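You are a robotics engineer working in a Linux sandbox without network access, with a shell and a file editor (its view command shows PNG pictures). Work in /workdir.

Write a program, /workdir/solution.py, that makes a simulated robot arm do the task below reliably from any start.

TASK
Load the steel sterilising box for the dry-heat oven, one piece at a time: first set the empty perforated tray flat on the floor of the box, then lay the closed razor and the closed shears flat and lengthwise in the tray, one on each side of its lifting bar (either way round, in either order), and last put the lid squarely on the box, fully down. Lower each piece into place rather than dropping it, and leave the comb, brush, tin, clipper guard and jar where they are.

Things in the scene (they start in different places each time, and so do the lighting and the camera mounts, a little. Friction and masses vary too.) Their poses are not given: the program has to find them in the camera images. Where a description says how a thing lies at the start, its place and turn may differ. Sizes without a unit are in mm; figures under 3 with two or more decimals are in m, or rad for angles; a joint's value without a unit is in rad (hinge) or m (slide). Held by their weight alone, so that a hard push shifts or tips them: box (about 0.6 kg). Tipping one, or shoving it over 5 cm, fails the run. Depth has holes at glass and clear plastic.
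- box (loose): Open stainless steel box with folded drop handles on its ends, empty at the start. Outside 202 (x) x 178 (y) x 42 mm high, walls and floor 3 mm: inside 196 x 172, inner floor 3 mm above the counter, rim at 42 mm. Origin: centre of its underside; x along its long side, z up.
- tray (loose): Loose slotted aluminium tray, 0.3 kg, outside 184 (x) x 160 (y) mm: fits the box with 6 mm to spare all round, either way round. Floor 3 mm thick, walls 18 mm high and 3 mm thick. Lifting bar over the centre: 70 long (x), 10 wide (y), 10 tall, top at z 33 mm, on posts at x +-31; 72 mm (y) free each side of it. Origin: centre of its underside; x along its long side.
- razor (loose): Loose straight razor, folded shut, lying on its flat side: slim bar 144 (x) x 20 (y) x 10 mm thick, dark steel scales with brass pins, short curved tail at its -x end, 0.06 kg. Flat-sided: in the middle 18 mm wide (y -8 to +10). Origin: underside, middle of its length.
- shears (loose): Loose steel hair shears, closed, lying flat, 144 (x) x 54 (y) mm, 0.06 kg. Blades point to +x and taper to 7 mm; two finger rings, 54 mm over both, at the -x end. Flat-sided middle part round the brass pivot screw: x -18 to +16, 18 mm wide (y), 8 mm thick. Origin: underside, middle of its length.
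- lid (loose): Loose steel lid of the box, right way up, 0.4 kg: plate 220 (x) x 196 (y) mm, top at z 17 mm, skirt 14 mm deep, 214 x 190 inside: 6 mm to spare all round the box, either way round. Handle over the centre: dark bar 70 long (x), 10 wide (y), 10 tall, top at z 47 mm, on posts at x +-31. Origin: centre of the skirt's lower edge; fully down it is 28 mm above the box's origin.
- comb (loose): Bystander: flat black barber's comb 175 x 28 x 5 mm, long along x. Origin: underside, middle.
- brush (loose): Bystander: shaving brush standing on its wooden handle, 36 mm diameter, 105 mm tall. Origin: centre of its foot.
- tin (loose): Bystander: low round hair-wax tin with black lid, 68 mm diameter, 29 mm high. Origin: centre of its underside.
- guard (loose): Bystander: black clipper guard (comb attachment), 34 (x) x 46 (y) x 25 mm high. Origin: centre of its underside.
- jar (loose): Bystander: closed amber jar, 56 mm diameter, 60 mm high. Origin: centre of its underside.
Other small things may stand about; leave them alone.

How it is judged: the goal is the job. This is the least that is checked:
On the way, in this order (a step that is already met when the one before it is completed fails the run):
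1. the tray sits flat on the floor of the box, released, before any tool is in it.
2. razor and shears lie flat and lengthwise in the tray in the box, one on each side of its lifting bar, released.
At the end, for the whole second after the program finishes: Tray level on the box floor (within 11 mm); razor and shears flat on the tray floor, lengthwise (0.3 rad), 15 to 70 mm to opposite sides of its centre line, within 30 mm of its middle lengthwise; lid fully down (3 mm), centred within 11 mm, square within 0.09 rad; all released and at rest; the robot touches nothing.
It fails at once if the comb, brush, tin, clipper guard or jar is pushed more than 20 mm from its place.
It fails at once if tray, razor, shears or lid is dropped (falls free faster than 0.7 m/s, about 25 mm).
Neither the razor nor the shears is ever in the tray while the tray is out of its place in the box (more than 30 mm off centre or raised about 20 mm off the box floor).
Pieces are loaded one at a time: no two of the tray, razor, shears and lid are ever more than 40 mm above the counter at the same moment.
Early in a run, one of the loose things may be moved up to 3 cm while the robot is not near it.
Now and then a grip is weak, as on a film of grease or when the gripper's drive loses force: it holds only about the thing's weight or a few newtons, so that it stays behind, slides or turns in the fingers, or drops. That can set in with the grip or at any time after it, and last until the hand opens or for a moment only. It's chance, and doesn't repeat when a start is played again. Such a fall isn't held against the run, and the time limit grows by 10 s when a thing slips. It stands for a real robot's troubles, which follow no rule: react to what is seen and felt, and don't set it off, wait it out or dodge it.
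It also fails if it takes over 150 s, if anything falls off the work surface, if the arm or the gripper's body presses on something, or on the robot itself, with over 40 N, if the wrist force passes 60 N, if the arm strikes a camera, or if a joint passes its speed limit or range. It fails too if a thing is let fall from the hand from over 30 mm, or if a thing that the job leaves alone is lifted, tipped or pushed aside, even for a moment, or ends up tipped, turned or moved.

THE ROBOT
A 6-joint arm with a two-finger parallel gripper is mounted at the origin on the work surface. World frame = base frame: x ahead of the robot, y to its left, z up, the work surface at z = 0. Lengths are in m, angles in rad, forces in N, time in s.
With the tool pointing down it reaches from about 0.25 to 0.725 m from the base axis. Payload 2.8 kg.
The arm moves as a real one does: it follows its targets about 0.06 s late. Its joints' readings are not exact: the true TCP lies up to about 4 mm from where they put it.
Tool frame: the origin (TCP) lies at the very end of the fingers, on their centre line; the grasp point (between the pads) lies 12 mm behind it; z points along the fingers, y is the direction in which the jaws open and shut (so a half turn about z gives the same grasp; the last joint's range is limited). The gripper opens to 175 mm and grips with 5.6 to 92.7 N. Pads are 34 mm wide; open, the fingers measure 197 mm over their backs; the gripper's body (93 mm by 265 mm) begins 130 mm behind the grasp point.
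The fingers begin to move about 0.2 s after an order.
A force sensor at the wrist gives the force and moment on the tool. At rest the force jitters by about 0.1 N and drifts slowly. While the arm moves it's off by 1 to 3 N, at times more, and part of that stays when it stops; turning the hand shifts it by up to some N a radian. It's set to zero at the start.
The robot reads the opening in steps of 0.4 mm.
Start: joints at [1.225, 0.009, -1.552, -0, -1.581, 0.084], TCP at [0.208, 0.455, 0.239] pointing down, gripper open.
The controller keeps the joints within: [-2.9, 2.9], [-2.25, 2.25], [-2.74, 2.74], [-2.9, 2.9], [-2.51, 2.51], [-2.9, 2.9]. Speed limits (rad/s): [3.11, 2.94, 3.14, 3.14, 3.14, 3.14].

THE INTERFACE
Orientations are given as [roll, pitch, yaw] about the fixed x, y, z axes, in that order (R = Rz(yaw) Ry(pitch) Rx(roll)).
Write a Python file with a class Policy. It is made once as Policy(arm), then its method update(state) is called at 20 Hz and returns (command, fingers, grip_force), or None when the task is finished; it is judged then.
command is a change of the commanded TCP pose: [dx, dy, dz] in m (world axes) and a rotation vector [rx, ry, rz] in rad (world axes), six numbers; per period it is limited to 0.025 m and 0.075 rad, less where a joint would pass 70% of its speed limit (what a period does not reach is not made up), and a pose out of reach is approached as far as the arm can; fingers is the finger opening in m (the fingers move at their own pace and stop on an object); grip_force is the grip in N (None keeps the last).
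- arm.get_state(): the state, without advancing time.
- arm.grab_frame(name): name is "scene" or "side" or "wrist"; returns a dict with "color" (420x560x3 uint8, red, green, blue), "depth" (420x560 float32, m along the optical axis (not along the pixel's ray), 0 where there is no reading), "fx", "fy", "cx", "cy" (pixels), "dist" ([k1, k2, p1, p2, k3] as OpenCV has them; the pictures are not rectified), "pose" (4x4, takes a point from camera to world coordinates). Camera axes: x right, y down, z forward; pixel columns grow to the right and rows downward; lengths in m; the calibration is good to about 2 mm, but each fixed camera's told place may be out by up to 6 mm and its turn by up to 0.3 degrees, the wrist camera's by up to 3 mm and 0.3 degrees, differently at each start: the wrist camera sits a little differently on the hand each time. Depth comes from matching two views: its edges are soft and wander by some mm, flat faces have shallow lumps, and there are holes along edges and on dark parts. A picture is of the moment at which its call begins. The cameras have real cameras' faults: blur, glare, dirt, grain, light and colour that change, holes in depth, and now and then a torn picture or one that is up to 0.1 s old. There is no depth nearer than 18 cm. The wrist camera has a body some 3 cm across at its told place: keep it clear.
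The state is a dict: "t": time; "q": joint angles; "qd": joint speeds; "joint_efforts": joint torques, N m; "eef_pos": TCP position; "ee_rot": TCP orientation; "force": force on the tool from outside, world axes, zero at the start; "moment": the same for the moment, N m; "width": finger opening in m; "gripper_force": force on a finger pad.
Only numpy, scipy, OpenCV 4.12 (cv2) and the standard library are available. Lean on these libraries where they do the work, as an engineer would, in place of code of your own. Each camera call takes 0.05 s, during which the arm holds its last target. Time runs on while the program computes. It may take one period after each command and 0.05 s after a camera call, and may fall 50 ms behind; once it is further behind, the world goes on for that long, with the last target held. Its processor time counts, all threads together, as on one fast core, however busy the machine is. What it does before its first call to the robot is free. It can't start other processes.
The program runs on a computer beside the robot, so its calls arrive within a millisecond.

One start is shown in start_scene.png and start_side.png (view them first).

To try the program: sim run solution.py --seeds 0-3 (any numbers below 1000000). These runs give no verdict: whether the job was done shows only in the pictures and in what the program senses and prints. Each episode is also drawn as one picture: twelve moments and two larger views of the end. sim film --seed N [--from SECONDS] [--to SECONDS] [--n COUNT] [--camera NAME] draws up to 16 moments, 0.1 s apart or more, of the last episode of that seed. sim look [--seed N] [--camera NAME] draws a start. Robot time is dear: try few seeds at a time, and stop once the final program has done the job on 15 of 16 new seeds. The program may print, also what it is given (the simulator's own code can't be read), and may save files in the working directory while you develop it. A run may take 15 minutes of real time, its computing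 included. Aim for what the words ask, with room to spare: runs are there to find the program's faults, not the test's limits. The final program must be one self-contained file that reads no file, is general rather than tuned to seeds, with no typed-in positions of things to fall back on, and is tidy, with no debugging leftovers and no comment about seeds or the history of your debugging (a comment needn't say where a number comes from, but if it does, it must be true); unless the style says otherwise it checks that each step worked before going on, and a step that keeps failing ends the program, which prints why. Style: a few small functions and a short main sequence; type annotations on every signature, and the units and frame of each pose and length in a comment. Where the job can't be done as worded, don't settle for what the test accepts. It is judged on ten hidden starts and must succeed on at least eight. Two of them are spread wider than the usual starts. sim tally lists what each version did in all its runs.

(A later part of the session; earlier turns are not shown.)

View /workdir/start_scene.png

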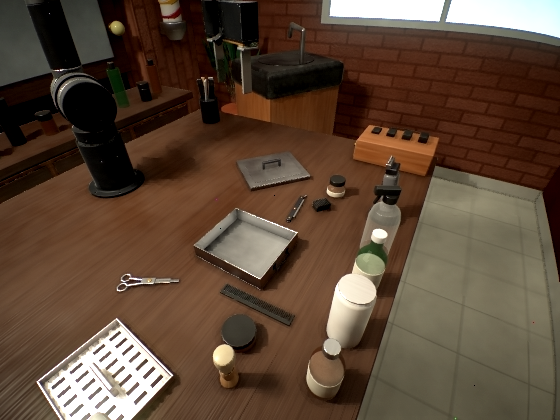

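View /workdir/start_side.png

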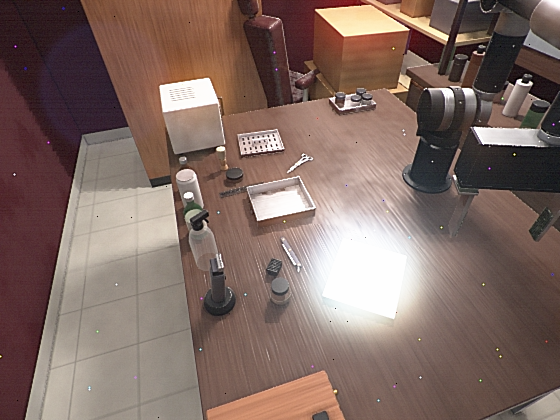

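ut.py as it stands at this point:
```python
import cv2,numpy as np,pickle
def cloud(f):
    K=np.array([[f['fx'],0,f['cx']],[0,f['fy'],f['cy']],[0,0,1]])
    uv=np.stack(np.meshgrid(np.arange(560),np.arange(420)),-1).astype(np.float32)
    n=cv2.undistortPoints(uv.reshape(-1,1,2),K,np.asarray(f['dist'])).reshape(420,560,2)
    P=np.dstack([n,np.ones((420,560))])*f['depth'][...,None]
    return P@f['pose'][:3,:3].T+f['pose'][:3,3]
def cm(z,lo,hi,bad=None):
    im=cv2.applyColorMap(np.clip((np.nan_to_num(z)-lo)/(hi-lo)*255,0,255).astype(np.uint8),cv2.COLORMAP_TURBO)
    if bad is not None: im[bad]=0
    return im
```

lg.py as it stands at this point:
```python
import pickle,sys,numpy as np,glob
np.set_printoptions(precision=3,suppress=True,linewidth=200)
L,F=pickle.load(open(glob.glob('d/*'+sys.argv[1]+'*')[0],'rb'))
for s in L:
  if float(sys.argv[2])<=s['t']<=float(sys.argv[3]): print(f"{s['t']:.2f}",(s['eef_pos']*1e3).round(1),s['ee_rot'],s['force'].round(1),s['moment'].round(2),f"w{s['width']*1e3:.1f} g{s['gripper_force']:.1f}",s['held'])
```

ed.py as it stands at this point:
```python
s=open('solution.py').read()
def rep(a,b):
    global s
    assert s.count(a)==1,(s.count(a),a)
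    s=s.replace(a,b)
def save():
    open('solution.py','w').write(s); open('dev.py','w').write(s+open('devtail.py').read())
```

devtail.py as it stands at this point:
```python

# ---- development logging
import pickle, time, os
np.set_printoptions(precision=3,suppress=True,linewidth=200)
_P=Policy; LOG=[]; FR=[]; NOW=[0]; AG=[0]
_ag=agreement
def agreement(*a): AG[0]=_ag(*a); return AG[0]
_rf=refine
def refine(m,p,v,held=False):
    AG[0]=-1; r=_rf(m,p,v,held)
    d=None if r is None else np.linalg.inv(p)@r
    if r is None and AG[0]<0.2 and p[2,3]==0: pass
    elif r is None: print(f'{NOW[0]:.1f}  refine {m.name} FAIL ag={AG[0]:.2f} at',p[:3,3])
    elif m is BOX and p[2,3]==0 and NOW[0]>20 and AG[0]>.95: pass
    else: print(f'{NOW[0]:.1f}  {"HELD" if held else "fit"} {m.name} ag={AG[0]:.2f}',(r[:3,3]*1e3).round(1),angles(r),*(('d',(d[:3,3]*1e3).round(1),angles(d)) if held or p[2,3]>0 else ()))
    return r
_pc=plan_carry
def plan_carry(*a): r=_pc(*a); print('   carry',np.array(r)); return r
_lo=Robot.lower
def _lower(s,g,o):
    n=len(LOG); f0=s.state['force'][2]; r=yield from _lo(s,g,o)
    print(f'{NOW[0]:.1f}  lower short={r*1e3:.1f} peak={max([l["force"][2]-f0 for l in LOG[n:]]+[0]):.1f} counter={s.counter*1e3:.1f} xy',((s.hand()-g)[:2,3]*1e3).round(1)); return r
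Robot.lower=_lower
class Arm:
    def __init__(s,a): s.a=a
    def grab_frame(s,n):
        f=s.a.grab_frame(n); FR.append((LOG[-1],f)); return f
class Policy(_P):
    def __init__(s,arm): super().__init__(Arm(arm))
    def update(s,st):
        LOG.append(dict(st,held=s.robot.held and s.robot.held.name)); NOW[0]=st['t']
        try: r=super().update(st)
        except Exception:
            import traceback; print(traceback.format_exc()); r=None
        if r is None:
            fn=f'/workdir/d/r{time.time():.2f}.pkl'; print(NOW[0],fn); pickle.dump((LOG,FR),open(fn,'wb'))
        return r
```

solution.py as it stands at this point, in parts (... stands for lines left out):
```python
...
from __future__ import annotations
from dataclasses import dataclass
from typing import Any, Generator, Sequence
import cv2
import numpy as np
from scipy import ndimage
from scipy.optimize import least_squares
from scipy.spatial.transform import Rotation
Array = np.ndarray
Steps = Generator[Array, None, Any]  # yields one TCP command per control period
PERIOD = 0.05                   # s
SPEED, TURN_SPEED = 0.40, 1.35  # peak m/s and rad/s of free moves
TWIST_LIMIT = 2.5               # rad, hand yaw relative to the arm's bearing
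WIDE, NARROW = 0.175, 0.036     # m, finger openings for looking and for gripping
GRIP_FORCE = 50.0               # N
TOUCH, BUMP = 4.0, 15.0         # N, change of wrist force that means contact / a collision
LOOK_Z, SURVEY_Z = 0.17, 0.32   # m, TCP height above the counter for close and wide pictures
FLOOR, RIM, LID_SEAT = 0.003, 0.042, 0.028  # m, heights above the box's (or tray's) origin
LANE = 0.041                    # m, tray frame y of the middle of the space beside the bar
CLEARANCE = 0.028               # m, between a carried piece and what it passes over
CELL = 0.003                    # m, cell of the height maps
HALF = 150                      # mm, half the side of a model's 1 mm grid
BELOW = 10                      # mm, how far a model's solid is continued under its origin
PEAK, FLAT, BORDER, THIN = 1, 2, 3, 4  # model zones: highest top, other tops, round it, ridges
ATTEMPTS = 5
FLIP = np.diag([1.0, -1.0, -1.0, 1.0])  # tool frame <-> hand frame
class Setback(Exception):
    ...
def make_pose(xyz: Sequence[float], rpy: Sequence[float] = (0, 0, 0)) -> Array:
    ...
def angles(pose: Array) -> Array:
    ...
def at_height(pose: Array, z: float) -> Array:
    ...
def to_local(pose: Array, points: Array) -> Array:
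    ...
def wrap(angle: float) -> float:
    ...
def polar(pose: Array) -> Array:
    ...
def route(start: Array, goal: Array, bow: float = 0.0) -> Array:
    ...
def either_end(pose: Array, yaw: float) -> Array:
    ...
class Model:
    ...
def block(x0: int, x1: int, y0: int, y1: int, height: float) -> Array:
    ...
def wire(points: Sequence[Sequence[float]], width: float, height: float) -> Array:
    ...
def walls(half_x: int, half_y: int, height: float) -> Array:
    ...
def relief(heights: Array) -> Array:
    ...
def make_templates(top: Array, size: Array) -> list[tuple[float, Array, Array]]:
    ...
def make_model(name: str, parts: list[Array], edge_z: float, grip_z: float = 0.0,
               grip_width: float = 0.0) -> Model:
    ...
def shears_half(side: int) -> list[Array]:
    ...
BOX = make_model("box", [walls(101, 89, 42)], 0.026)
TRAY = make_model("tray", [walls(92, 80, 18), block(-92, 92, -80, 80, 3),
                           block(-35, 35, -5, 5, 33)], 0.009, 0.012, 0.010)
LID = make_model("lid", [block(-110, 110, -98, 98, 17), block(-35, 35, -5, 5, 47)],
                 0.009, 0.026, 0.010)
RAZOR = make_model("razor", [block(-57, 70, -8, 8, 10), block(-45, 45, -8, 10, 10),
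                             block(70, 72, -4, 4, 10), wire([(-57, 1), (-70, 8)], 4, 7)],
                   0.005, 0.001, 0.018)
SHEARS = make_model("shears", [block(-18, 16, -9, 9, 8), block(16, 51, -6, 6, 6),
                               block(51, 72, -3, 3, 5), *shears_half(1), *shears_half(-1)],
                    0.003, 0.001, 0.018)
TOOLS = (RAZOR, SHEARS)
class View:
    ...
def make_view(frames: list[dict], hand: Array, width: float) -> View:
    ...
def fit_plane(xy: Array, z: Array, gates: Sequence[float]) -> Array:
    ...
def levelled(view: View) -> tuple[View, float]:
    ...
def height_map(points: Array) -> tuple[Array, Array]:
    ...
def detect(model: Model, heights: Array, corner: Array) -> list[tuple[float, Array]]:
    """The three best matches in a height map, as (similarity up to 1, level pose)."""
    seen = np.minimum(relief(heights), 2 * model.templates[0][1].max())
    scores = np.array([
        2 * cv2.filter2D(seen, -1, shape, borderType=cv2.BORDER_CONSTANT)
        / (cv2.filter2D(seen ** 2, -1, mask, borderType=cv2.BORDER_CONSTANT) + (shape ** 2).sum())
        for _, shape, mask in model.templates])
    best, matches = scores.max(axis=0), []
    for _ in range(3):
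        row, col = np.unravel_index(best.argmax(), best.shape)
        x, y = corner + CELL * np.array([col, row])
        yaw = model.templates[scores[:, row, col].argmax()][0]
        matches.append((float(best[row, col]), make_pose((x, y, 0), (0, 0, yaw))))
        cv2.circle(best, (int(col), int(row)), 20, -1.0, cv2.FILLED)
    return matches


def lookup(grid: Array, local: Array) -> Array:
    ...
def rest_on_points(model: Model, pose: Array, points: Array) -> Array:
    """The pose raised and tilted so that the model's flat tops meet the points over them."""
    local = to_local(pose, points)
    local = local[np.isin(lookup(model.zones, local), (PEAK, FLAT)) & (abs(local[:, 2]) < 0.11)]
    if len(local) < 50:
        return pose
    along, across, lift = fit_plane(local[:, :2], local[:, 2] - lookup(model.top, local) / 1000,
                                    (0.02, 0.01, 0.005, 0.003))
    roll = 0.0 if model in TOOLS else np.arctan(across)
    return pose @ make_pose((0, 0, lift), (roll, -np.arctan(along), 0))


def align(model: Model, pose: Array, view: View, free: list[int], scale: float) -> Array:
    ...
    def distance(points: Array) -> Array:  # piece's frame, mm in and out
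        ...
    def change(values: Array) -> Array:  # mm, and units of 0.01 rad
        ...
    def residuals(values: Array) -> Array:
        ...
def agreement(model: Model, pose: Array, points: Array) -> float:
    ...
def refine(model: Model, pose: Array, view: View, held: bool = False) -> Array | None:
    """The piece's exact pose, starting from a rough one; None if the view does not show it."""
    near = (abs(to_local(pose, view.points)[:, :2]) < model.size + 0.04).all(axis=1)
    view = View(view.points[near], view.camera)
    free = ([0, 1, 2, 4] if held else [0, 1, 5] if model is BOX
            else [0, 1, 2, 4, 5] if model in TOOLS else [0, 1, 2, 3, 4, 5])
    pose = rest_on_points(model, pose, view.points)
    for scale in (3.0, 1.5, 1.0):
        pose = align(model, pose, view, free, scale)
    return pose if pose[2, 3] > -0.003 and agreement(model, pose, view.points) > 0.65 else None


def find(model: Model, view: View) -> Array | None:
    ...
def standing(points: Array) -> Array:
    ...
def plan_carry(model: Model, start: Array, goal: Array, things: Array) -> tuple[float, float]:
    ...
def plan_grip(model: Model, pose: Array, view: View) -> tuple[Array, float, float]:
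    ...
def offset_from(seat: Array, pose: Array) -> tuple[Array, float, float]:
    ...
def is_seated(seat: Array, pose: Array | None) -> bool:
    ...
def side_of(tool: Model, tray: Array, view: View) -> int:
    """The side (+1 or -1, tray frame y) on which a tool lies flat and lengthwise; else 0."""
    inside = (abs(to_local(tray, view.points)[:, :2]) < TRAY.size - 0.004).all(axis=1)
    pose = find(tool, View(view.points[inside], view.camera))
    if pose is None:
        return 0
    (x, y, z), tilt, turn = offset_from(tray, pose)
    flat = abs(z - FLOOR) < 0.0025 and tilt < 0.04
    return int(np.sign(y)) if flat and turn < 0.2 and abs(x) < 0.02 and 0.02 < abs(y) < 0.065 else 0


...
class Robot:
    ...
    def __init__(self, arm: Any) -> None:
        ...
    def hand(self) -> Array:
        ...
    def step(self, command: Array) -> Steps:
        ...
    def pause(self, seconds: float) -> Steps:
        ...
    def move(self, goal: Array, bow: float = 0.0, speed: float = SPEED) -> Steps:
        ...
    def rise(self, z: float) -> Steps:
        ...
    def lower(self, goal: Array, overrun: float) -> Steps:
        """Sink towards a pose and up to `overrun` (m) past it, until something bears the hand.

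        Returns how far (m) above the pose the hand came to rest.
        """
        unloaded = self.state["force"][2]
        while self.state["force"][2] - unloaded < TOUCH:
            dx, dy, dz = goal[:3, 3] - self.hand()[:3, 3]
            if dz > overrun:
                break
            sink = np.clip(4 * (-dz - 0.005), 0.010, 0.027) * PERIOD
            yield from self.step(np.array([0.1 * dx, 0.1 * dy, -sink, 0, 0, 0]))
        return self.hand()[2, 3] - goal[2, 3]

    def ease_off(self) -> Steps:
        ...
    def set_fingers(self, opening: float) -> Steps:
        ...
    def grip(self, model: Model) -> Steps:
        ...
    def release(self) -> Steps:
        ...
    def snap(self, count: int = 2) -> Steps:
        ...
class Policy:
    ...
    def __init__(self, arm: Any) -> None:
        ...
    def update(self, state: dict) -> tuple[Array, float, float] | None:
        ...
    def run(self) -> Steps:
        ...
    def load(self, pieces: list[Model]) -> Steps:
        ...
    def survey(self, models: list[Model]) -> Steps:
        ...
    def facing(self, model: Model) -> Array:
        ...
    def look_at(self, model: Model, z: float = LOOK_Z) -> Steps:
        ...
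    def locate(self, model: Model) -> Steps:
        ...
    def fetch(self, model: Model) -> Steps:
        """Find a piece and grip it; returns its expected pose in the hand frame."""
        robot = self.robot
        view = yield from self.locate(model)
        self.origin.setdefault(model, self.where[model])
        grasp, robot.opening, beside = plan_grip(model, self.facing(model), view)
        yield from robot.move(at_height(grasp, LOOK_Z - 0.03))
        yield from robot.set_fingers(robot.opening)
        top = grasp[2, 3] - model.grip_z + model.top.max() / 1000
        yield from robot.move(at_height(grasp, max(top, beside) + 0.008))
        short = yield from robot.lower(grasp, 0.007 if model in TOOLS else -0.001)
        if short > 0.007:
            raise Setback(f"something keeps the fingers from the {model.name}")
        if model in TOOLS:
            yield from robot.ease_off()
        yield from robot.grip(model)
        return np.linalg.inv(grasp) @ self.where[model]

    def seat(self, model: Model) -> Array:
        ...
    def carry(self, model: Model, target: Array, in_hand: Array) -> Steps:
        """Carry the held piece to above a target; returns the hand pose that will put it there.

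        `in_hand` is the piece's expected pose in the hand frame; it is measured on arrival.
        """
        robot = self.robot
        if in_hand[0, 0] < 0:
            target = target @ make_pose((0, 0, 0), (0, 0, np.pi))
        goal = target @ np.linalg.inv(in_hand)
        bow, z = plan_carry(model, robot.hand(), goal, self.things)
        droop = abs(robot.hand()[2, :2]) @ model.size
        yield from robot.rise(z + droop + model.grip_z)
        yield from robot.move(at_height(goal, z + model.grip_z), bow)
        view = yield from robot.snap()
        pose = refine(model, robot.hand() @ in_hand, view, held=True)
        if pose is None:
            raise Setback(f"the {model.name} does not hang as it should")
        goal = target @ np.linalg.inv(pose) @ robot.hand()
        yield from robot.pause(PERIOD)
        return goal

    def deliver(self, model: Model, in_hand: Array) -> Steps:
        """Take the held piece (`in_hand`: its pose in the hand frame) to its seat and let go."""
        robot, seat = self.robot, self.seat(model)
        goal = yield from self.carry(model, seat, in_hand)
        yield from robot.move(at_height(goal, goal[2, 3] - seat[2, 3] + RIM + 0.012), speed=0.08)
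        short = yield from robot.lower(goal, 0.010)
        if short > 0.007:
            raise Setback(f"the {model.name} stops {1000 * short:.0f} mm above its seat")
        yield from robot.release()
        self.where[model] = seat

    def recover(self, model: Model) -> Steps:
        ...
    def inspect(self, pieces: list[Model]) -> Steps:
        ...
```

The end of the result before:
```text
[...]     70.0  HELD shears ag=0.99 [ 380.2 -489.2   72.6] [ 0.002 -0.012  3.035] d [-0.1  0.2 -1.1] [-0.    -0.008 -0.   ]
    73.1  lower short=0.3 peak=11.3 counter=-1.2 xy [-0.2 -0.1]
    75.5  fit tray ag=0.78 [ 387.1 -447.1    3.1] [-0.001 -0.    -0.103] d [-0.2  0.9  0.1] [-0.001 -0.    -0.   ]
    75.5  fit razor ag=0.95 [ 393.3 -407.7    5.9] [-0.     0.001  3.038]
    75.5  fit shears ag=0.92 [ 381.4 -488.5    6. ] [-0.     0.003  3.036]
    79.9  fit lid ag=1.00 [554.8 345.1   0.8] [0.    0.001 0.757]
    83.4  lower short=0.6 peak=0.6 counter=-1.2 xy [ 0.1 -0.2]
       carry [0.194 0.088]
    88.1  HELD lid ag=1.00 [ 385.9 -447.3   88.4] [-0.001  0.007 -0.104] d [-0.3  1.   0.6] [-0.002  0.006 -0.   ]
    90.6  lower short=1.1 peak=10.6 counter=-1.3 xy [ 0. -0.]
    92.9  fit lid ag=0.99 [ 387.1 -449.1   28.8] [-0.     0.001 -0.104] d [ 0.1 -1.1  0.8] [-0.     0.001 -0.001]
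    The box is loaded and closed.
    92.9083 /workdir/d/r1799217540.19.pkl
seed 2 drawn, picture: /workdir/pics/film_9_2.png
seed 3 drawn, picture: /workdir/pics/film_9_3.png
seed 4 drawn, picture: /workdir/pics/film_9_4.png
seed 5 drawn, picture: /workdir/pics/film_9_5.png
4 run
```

```bash
cd /workdir; cat > fr.py <<'E'
import pickle,sys,glob
from ut import *
out=[]
for a in sys.argv[1:]:
  k,t=a.split(':');L,F=pickle.load(open(glob.glob('d/*'+k+'*')[0],'rb'))
  s,f=min(F,key=lambda x:abs(x[0]['t']-float(t)))
  c=f['color'] if f['color'].ndim==3 else cv2.imdecode(f['color'],1)
  out.append(np.vstack([c[:330,:,::-1],cm(cloud(f)[...,2],-.01,.10,f['depth']==0)[:330]]))
cv2.imwrite('m.png',np.hstack(out))
E
python3 fr.py 540.19:51.8 540.19:70 535.89:43.6;  python3 lg.py 535.89 40.9 42.0; python3 lg.py 535.89 34.6 35.5; python3 lg.py 553.35 66.8 68.3
```

View /workdir/m.png

```text
40.93 [461.7 -83.8   8.9] [ 3.141  0.004 -0.185] [-0.   0.2 -0.9] [ 0.01  0.   -0.  ] w17.6 g50.0 razor
40.98 [461.7 -83.8   8.3] [ 3.142  0.004 -0.185] [-0.1  0.1 -0.6] [0.01 0.02 0.  ] w17.6 g50.0 razor
41.03 [461.7 -83.8   7.8] [ 3.142  0.004 -0.185] [-0.4 -0.2 -0.7] [-0.   -0.    0.01] w17.6 g50.0 razor
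41.08 [461.7 -83.8   7.3] [ 3.141  0.004 -0.185] [-0.  -0.1 -0.9] [ 0.02 -0.   -0.01] w17.6 g50.0 razor
41.13 [461.7 -83.8   6.8] [ 3.141  0.004 -0.185] [-0.2 -0.  -0.5] [-0.01 -0.01 -0.  ] w17.6 g50.0 razor
41.18 [461.7 -83.8   6.3] [ 3.141  0.004 -0.185] [-0.4 -0.2 -0.6] [ 0.01 -0.    0.01] w17.6 g50.0 razor
41.23 [461.7 -83.8   6.2] [ 3.141  0.004 -0.185] [-2.   2.  17.6] [ 0.6   0.47 -0.01] w17.6 g50.0 razor
41.28 [461.7 -83.8   6.2] [ 3.141  0.004 -0.185] [-2.7  2.3 19.1] [ 0.67  0.71 -0.02] w17.6 g50.0 None
41.33 [461.7 -83.8   6.2] [ 3.141  0.004 -0.185] [-2.8  2.3 19. ] [ 0.65  0.71 -0.03] w17.6 g50.0 None
41.38 [461.7 -83.8   6.2] [ 3.141  0.004 -0.185] [-2.8  2.4 19.1] [ 0.67  0.73 -0.03] w17.6 g50.0 None
41.43 [461.7 -83.8   6.2] [ 3.141  0.004 -0.185] [-2.7  2.3 19.1] [ 0.66  0.71 -0.03] w17.6 g50.0 None
41.48 [462.  -83.9   5.9] [ 3.141  0.003 -0.185] [ 1.4 -0.3  1.1] [ 0.01 -0.15  0.  ] w23.1 g0.0 None
41.53 [461.9 -83.9   5.5] [ 3.141  0.003 -0.185] [ 0.4 -0.8  0.2] [-0.   -0.03 -0.  ] w27.8 g0.0 None
41.58 [461.9 -83.8   5.5] [ 3.142  0.003 -0.184] [0.3 2.1 5.7] [ 0.47 -0.05 -0.01] w29.3 g2.7 None
41.63 [461.9 -83.8   5.5] [ 3.141  0.003 -0.184] [0.3 1.4 5.9] [ 0.38 -0.07  0.  ] w29.7 g3.1 None
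41.68 [461.9 -83.9   5.5] [ 3.141  0.003 -0.184] [ 2.7  0.1 -0.1] [ 0.07 -0.36  0.01] w29.7 g0.2 None
41.73 [460.  -83.7   6.8] [ 3.141  0.007 -0.184] [-0.8  0.2 -3.1] [-0.01 -0.   -0.01] w30.1 g0.0 None
41.78 [458.1 -83.5  11.6] [ 3.141  0.012 -0.184] [-1.6  0.  -4. ] [0.02 0.12 0.  ] w30.1 g0.0 None
41.83 [458.  -83.5  19.9] [ 3.141  0.013 -0.184] [-1.4 -0.7 -3. ] [ 0.    0.02 -0.01] w30.1 g0.0 None
41.88 [458.7 -83.6  30.4] [ 3.141  0.011 -0.184] [-0.9 -0.  -2.1] [ 0.01 -0.03  0.  ] w30.1 g0.0 None
41.93 [459.4 -83.6  42.4] [ 3.141  0.01  -0.184] [-0.   0.6 -0.3] [ 0.   -0.02 -0.  ] w30.1 g0.0 None
41.98 [459.9 -83.7  55.2] [ 3.141  0.008 -0.184] [ 0.  -0.1 -0.3] [ 0.01 -0.02 -0.01] w30.1 g0.0 None
34.63 [ 614.9 -162.9    1. ] [3.141 0.001 1.307] [-0.2  0.  -0.2] [-0.01  0.02  0.01] w36.0 g0.0 None
34.68 [ 614.9 -162.8    0.5] [3.141 0.001 1.307] [-0.2 -0.2 -0.4] [ 0.    0.01 -0.  ] w36.0 g0.0 None
34.73 [ 615.  -162.6    0.2] [3.141 0.001 1.307] [-2.  -0.   7.6] [ 0.1   0.66 -0.01] w36.0 g3.4 None
34.78 [ 615.  -162.6    0.2] [3.141 0.001 1.308] [-2.1 -0.9 10.6] [-0.07  0.86 -0.  ] w36.0 g5.4 None
34.83 [ 614.7 -162.4    0.5] [3.141 0.002 1.308] [-0.   0.2 -0.5] [ 0.05  0.   -0.  ] w36.0 g0.0 None
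34.88 [ 614.3 -162.2    0.8] [-3.141  0.002  1.308] [-0.6 -0.4 -0. ] [ 0.    0.04 -0.  ] w36.0 g0.0 None
34.93 [ 613.9 -162.     0.9] [-3.14   0.002  1.308] [-0.4 -0.2 -0.4] [ 0.03  0.01 -0.  ] w36.0 g0.0 None
34.98 [ 613.8 -161.9    0.9] [-3.139  0.002  1.309] [ 0.1 -0.1 -0.3] [ 0.01 -0.02 -0.02] w36.0 g0.0 None
35.03 [ 613.8 -161.8    0.9] [-3.139  0.002  1.309] [-0.2 -0.2 -0.3] [ 0.01 -0.    0.01] w36.0 g0.0 None
35.08 [ 613.8 -161.7    0.9] [-3.139  0.002  1.309] [-0.1 -0.3 -0.1] [ 0.01 -0.   -0.  ] w36.0 g0.0 None
35.13 [ 613.9 -161.7    0.9] [-3.139  0.002  1.309] [-0.1 -0.2 -0.2] [-0.   -0.   -0.01] w36.0 g0.0 None
35.18 [ 613.9 -161.6    0.9] [-3.139  0.002  1.309] [-0.1 -0.2 -0.3] [ 0.    0.01 -0.02] w36.0 g0.0 None
35.23 [ 613.9 -161.6    0.9] [-3.139  0.002  1.309] [-0.2 -0.2 -0.2] [0.02 0.03 0.01] w30.5 g0.0 None
35.28 [ 614.1 -161.6    0.9] [-3.14   0.002  1.309] [ 1.  -0.8  0.1] [-0.03 -0.09 -0.01] w20.3 g0.0 None
35.33 [ 614.2 -161.6    0.9] [-3.14   0.002  1.309] [ 0.2 -0.4  0.1] [-0.03  0.    0.  ] w17.6 g50.0 None
35.38 [ 614.2 -161.6    0.9] [-3.14   0.002  1.309] [-0.3 -0.1 -0.6] [ 0.02  0.04 -0.  ] w17.6 g50.0 None
35.43 [ 614.4 -161.6    1. ] [-3.141  0.002  1.309] [-0.1 -0.  -0.8] [ 0.02 -0.   -0.  ] w17.6 g50.0 None
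35.48 [ 614.6 -161.7    1.1] [-3.141  0.002  1.309] [-0.1 -0.2 -0.6] [ 0.   -0.   -0.01] w17.6 g50.0 None
66.80 [563.7 -15.9  22.1] [3.141 0.001 0.155] [-0.1  0.5 -0.2] [ 0.01 -0.01 -0.  ] w36.0 g0.0 None
66.85 [563.7 -15.9  21.5] [3.141 0.001 0.155] [0.2 0.4 0. ] [0.01 0.   0.  ] w36.0 g0.0 None
66.90 [563.6 -15.9  21.1] [3.141 0.001 0.155] [ 0.5  0.1 -0.2] [ 0.02 -0.01 -0.  ] w36.0 g0.0 None
66.95 [563.5 -15.9  20.8] [3.141 0.001 0.155] [ 0.6  0.1 -0.2] [ 0.02 -0.    0.01] w36.0 g0.0 None
67.00 [563.6 -15.9  20.8] [3.141 0.001 0.155] [0.6 0.4 0.2] [ 0.02 -0.01  0.01] w36.0 g0.0 None
67.05 [563.5 -15.9  20.8] [3.141 0.001 0.155] [0.4 0.4 0.1] [ 0.01 -0.01 -0.01] w36.0 g0.0 None
67.10 [563.6 -15.9  20.8] [3.141 0.001 0.155] [0.5 0.3 0.1] [ 0.01 -0.01  0.01] w30.5 g0.0 None
67.15 [563.5 -15.9  20.8] [3.141 0.001 0.155] [ 0.3  0.3 -0. ] [ 0.01 -0.    0.  ] w20.3 g0.0 None
67.20 [563.6 -15.9  20.8] [3.141 0.001 0.155] [ 0.6 -0.4  0.4] [ 0.09 -0.01 -0.41] w9.8 g51.4 None
67.25 [563.5 -15.9  20.8] [3.141 0.001 0.155] [ 0.4  0.2 -0. ] [ 0.01 -0.01  0.01] w9.4 g50.0 None
67.30 [563.5 -15.9  20.8] [3.141 0.001 0.155] [0.4 0.2 0. ] [-0.01 -0.02 -0.02] w9.4 g50.0 None
67.35 [563.5 -15.9  20.8] [3.141 0.001 0.155] [0.5 0.2 0.1] [-0.   -0.02 -0.01] w9.4 g50.0 None
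67.40 [563.5 -15.9  20.8] [3.141 0.001 0.155] [0.6 0.3 0. ] [ 0.01 -0.02 -0.05] w9.8 g43.2 lid
67.45 [563.5 -15.9  20.8] [3.141 0.001 0.155] [ 2.6  0.4 -4. ] [-0.   -0.36 -0.06] w9.8 g38.2 lid
67.50 [562. -16.  22.] [3.142 0.005 0.155] [ 0.6  1.2 -7.2] [ 0.02 -0.08 -0.  ] w9.8 g37.6 lid
67.55 [560.3 -16.1  26.5] [-3.141  0.009  0.155] [-0.8  0.6 -7.5] [-0.    0.08 -0.01] w9.8 g37.5 lid
67.60 [560.3 -16.1  34.4] [-3.141  0.009  0.155] [-0.9  0.9 -5.1] [0.06 0.09 0.  ] w9.8 g37.5 lid
67.65 [561.4 -16.   44.2] [-3.141  0.007  0.155] [ 1.2  0.7 -3.7] [ 0.05  0.02 -0.01] w9.4 g37.2 lid
67.70 [562.6 -16.   54.6] [3.141 0.004 0.155] [0.5 0.6 0.3] [ 0.01 -0.03  0.01] w3.5 g0.0 lid
67.75 [563.9 -15.9  64.4] [3.141 0.001 0.155] [-0.5 -0.3  4.4] [ 0.01  0.06 -0.01] w1.2 g0.0 None
67.80 [565.9 -15.8  69.3] [ 3.14  -0.005  0.155] [1.4 0.4 3.7] [ 0.01 -0.13  0.  ] w0.4 g0.0 None
67.85 [566.  -15.8  69.7] [ 3.14  -0.005  0.155] [ 0.2  0.4 -1.6] [ 0.01  0.02 -0.  ] w0.4 g0.0 None
67.90 [565.8 -15.8  69.7] [ 3.14  -0.005  0.155] [ 0.2  0.5 -0.8] [ 0.01  0.02 -0.01] w0.4 g0.0 None
67.95 [565.7 -15.8  69.7] [ 3.14  -0.004  0.156] [ 0.6  0.4 -0.3] [ 0.01  0.01 -0.  ] w0.4 g0.0 None
68.00 [565.5 -15.8  69.5] [ 3.141 -0.004  0.156] [ 0.5  0.4 -0.4] [ 0.01 -0.    0.01] w0.4 g0.0 None
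68.05 [565.2 -15.9  69.1] [ 3.141 -0.003  0.156] [ 0.5  0.4 -0.4] [ 0.02  0.01 -0.01] w0.4 g0.0 None
68.10 [564.8 -15.9  68.7] [ 3.141 -0.002  0.156] [ 0.2  0.4 -0.4] [ 0.02  0.01 -0.  ] w0.4 g0.0 None
68.15 [564.5 -15.9  68.3] [ 3.141 -0.001  0.156] [-0.1  0.2 -0.2] [0.01 0.01 0.01] w0.4 g0.0 None
68.20 [564.3 -15.9  68. ] [ 3.141 -0.001  0.156] [ 0.   0.1 -0.4] [ 0.01  0.   -0.  ] w0.4 g0.0 None
68.25 [564.1 -15.9  67.8] [ 3.141 -0.     0.156] [0.1 0.2 0.1] [-0. -0. -0.] w5.9 g0.0 None
68.30 [564.  -15.9  67.7] [3.141 0.    0.156] [0.1 0.4 0.1] [0.02 0.02 0.01] w16.0 g0.0 None
```

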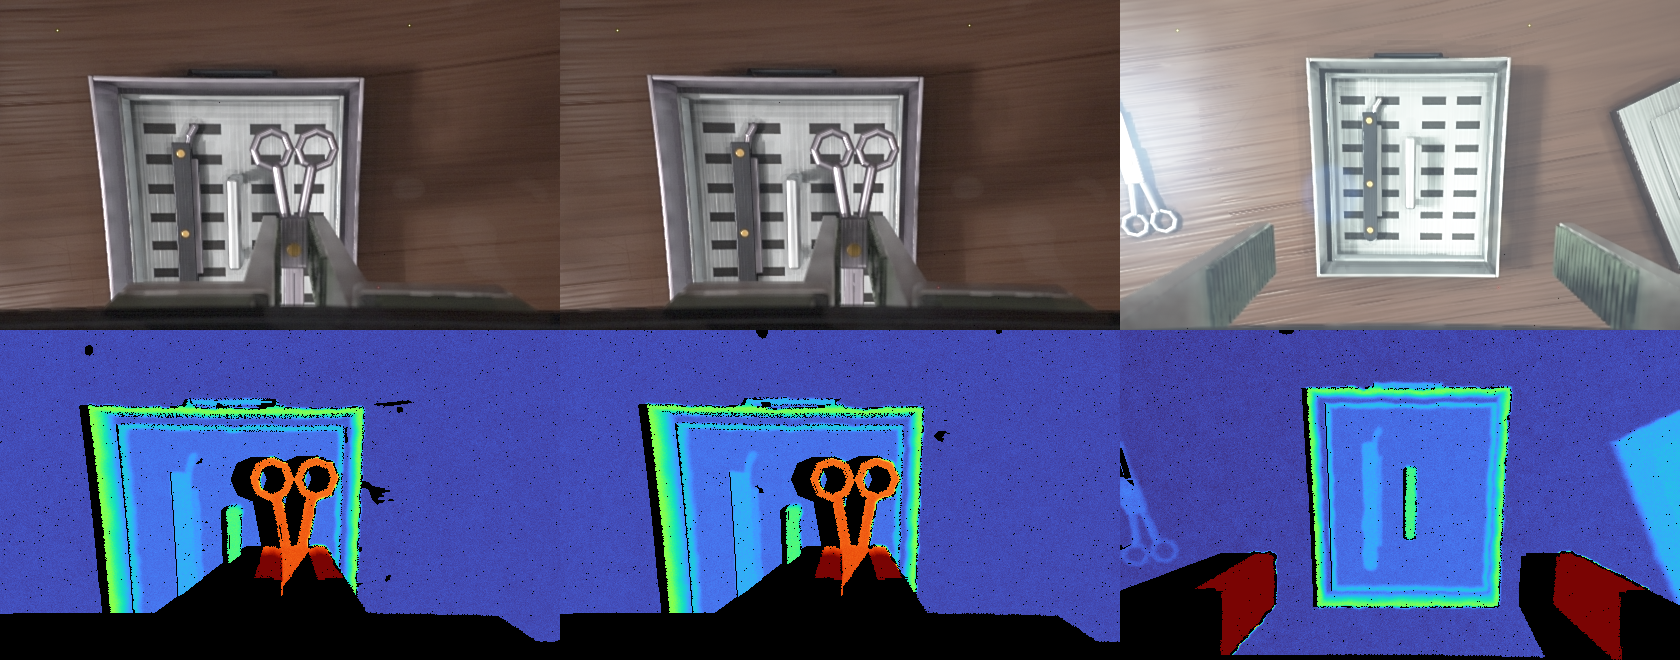

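```bash
cd /workdir; python3 - <<'E'
from ed import *
rep('''    best, matches = scores.max(axis=0), []
    for _ in range(3):
        row, col = np.unravel_index(best.argmax(), best.shape)
        x, y = corner + CELL * np.array([col, row])
        yaw = model.templates[scores[:, row, col].argmax()][0]
        matches.append((float(best[row, col]), make_pose((x, y, 0), (0, 0, yaw))))
        cv2.circle(best, (int(col), int(row)), 20, -1.0, cv2.FILLED)
    return matches
''','''    matches = []
    for _ in range(4):
        turn, row, col = np.unravel_index(scores.argmax(), scores.shape)
        x, y = corner + CELL * np.array([col, row])
        pose = make_pose((x, y, 0), (0, 0, model.templates[turn][0]))
        matches.append((float(scores[turn, row, col]), pose))
        similar = (turn + np.arange(-18, 19)) % len(scores)  # within a quarter turn
        scores[similar, max(row - 15, 0):row + 16, max(col - 15, 0):col + 16] = 0
    return matches
''')
rep("The three best matches","The four best matches")
rep('''    local = local[np.isin(lookup(model.zones, local), (PEAK, FLAT)) & (abs(local[:, 2]) < 0.11)]
''','''    zones = (PEAK, FLAT, THIN) if model in TOOLS else (PEAK, FLAT)
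    local = local[np.isin(lookup(model.zones, local), zones) & (abs(local[:, 2]) < 0.11)]
''')
rep('''    pose = rest_on_points(model, pose, view.points)
''','''    own = view.points[view.points[:, 2] > pose[2, 3] - CLEARANCE] if held else view.points
    pose = rest_on_points(model, pose, own)
''')
rep("agreement(model, pose, view.points) > 0.65","agreement(model, pose, own) > 0.65")
rep('''    inside = (abs(to_local(tray, view.points)[:, :2]) < TRAY.size - 0.004).all(axis=1)
    pose = find(tool, View(view.points[inside], view.camera))
''','''    x, y, _ = abs(to_local(tray, view.points)).T
    inset = np.minimum(TRAY.size[0] - x, TRAY.size[1] - y)
    points = view.points.copy()  # with the walls and the bar flattened, only the tools stand out
    points[(inset < 0.007) | ((x < 0.040) & (y < 0.010)), 2] = tray[2, 3] + FLOOR
    pose = find(tool, View(points[inset > -0.02], view.camera))
''')
rep("4 * (-dz - 0.005)","4 * (-dz - 0.006)")
rep('''0.007 if model in TOOLS else -0.001)
        if short > 0.007:''','''0.009 if model in TOOLS else -0.001)
        if short > 0.009:''')
rep('''mm above its seat")
''','''mm above its seat")
        yield from robot.ease_off()
''')
rep("f\"the {model.name} does not hang as it should\"","f\"the hold on the {model.name} does not look right\"")
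save()
E
python3 - <<'E'
s=open('/workdir/devtail.py').read()
s=s.replace("FR.append((LOG[-1],f))","FR.append((LOG[-1],dict(f,color=cv2.imencode('.jpg',f['color'])[1],depth=(f['depth']*2e4).clip(0,65535).astype(np.uint16))))")
open('/workdir/devtail.py','w').write(s)
s=open('/workdir/ut.py').read()
s+='''
def load(k):
    import glob
    L,F=pickle.load(open(glob.glob('d/r*'+k+'*')[0],'rb'))
    for s,f in F:
        if f['depth'].dtype==np.uint16: f['depth']=f['depth'].astype(np.float32)/2e4
    return L,F
def view(k,t):
    import solution as S
    L,F=load(k); s,f=min(F,key=lambda x:abs(x[0]['t']-t)); fr=[g for r,g in F if r['t']==s['t']]
    h=S.make_pose(s['eef_pos'],s['ee_rot'])@S.FLIP; v,c=S.levelled(S.make_view(fr,h,s['width'])); h[2,3]-=c
    return v,h
'''
open('/workdir/ut.py','w').write(s)
E
sed -i "s/L,F=pickle.load(open(glob.glob('d\/\*'+k+'\*')\[0\],'rb'))/L,F=load(k)/" fr.py
cat solution.py devtail.py > dev.py; rm d/r*571.29*
cat > t4.py <<'E'
from ut import *
import solution as S
from solution import *
np.set_printoptions(precision=3,suppress=True)
ag=S.agreement
def a2(*a): r=ag(*a);print('   ag',round(r,2),end=' ');return r
S.agreement=a2
for k,t,m,fl in (('540.19',51.8,SHEARS,1),('540.19',70,SHEARS,1),('540.19',35.4,RAZOR,1),('553.35',55.4,SHEARS,0),('553.35',38.6,RAZOR,1),('535.89',64.6,SHEARS,0),('535.89',78.9,LID,0),('535.89',23.3,TRAY,0)):
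    v,h=view(k,t)
    for d in ((0,0,0),(.006,0.003,-.006),(-.008,0,-.012)):
        p=refine(m,h@make_pose(np.add(d,(0,0,-m.grip_z)),(0,0,np.pi*fl)),v,True)
        print(m.name,None if p is None else ((np.linalg.inv(h)@p)[:3,3]*1e3,angles(np.linalg.inv(h)@p)))
for k,t,tr in (('535.89',43.6,(.4545,-.1244,-.181)),('535.89',70,(.4545,-.1244,-.181)),('553.35',60.6,(.4387,-.4192,-.173)),('540.19',75.5,(.387,-.447,-.103)),('540.19',27.8,(.387,-.447,-.103))):
    v,h=view(k,t)
    for m in TOOLS: print(m.name,side_of(m,make_pose((*tr[:2],.003),(0,0,tr[2])),v))
E
python3 t4.py
```

```text
   ag 1.0 shears (array([ 0.227, -0.096, -1.838]), array([ 0.   , -0.013,  3.142]))
   ag 1.0 shears (array([ 0.309, -0.112, -1.885]), array([ 0.   , -0.011,  3.142]))
   ag 1.0 shears (array([ 0.081, -0.05 , -1.709]), array([ 0.   , -0.016,  3.142]))
   ag 1.0 shears (array([ 0.059, -0.24 , -1.767]), array([ 0.   , -0.015,  3.142]))
   ag 1.0 shears (array([ 0.167, -0.243, -1.833]), array([ 0.   , -0.013,  3.142]))
   ag 1.0 shears (array([ 0.004, -0.212, -1.689]), array([ 0.   , -0.017,  3.142]))
   ag 1.0 razor (array([ 1.34 ,  2.619, -2.367]), array([0.   , 0.01 , 3.142]))
   ag 1.0 razor (array([ 1.343,  2.485, -2.197]), array([0.   , 0.005, 3.142]))
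   ag 1.0 razor (array([ 1.461,  2.513, -2.431]), array([0.   , 0.012, 3.142]))
   ag 1.0 shears (array([-2.259,  0.596, -5.261]), array([ 0., -0.,  0.]))
   ag 1.0 shears (array([-2.419,  0.8  , -5.278]), array([ 0., -0.,  0.]))
   ag 1.0 shears (array([-2.598,  0.838, -4.942]), array([0.   , 0.007, 0.   ]))
   ag 1.0 razor (array([ 0.656,  2.703, -5.921]), array([0.   , 0.008, 3.142]))
   ag 1.0 razor (array([ 1.278,  2.734, -5.562]), array([ 0.   , -0.003,  3.142]))
   ag 1.0 razor (array([ 1.07 ,  2.902, -5.621]), array([ 0.   , -0.001,  3.142]))
   ag 1.0 shears (array([-0.658,  0.089, -1.488]), array([-0.   ,  0.008, -0.   ]))
   ag 1.0 shears (array([-0.765,  0.233, -1.613]), array([0.   , 0.004, 0.   ]))
   ag 1.0 shears (array([-1.034,  0.022, -1.315]), array([-0.   ,  0.012, -0.   ]))
   ag 1.0 lid (array([ -1.135,  -0.786, -28.604]), array([0.001, 0.015, 0.   ]))
   ag 1.0 lid (array([ -1.007,   1.3  , -28.649]), array([0.001, 0.014, 0.   ]))
   ag 1.0 lid (array([ -0.935,  -0.152, -28.644]), array([0.001, 0.015, 0.   ]))
   ag 1.0 tray (array([  0.575,  -0.284, -11.533]), array([0.   , 0.001, 0.   ]))
   ag 1.0 tray (array([  0.625,  -0.253, -11.567]), array([0.   , 0.001, 0.   ]))
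   ag 1.0 tray (array([  0.556,  -0.292, -11.583]), array([0.   , 0.001, 0.   ]))
   ag 1.0 razor 1
   ag 0.0    ag 0.0    ag 0.0    ag 0.0 shears 0
   ag 0.22    ag 0.99 razor 1
   ag 0.94 shears -1
   ag 0.92 razor 1
   ag 0.92 shears -1
   ag 0.99 razor 1
   ag 0.93 shears -1
razor 0
   ag 0.0    ag 0.0    ag 0.0    ag 0.0 shears 0
```

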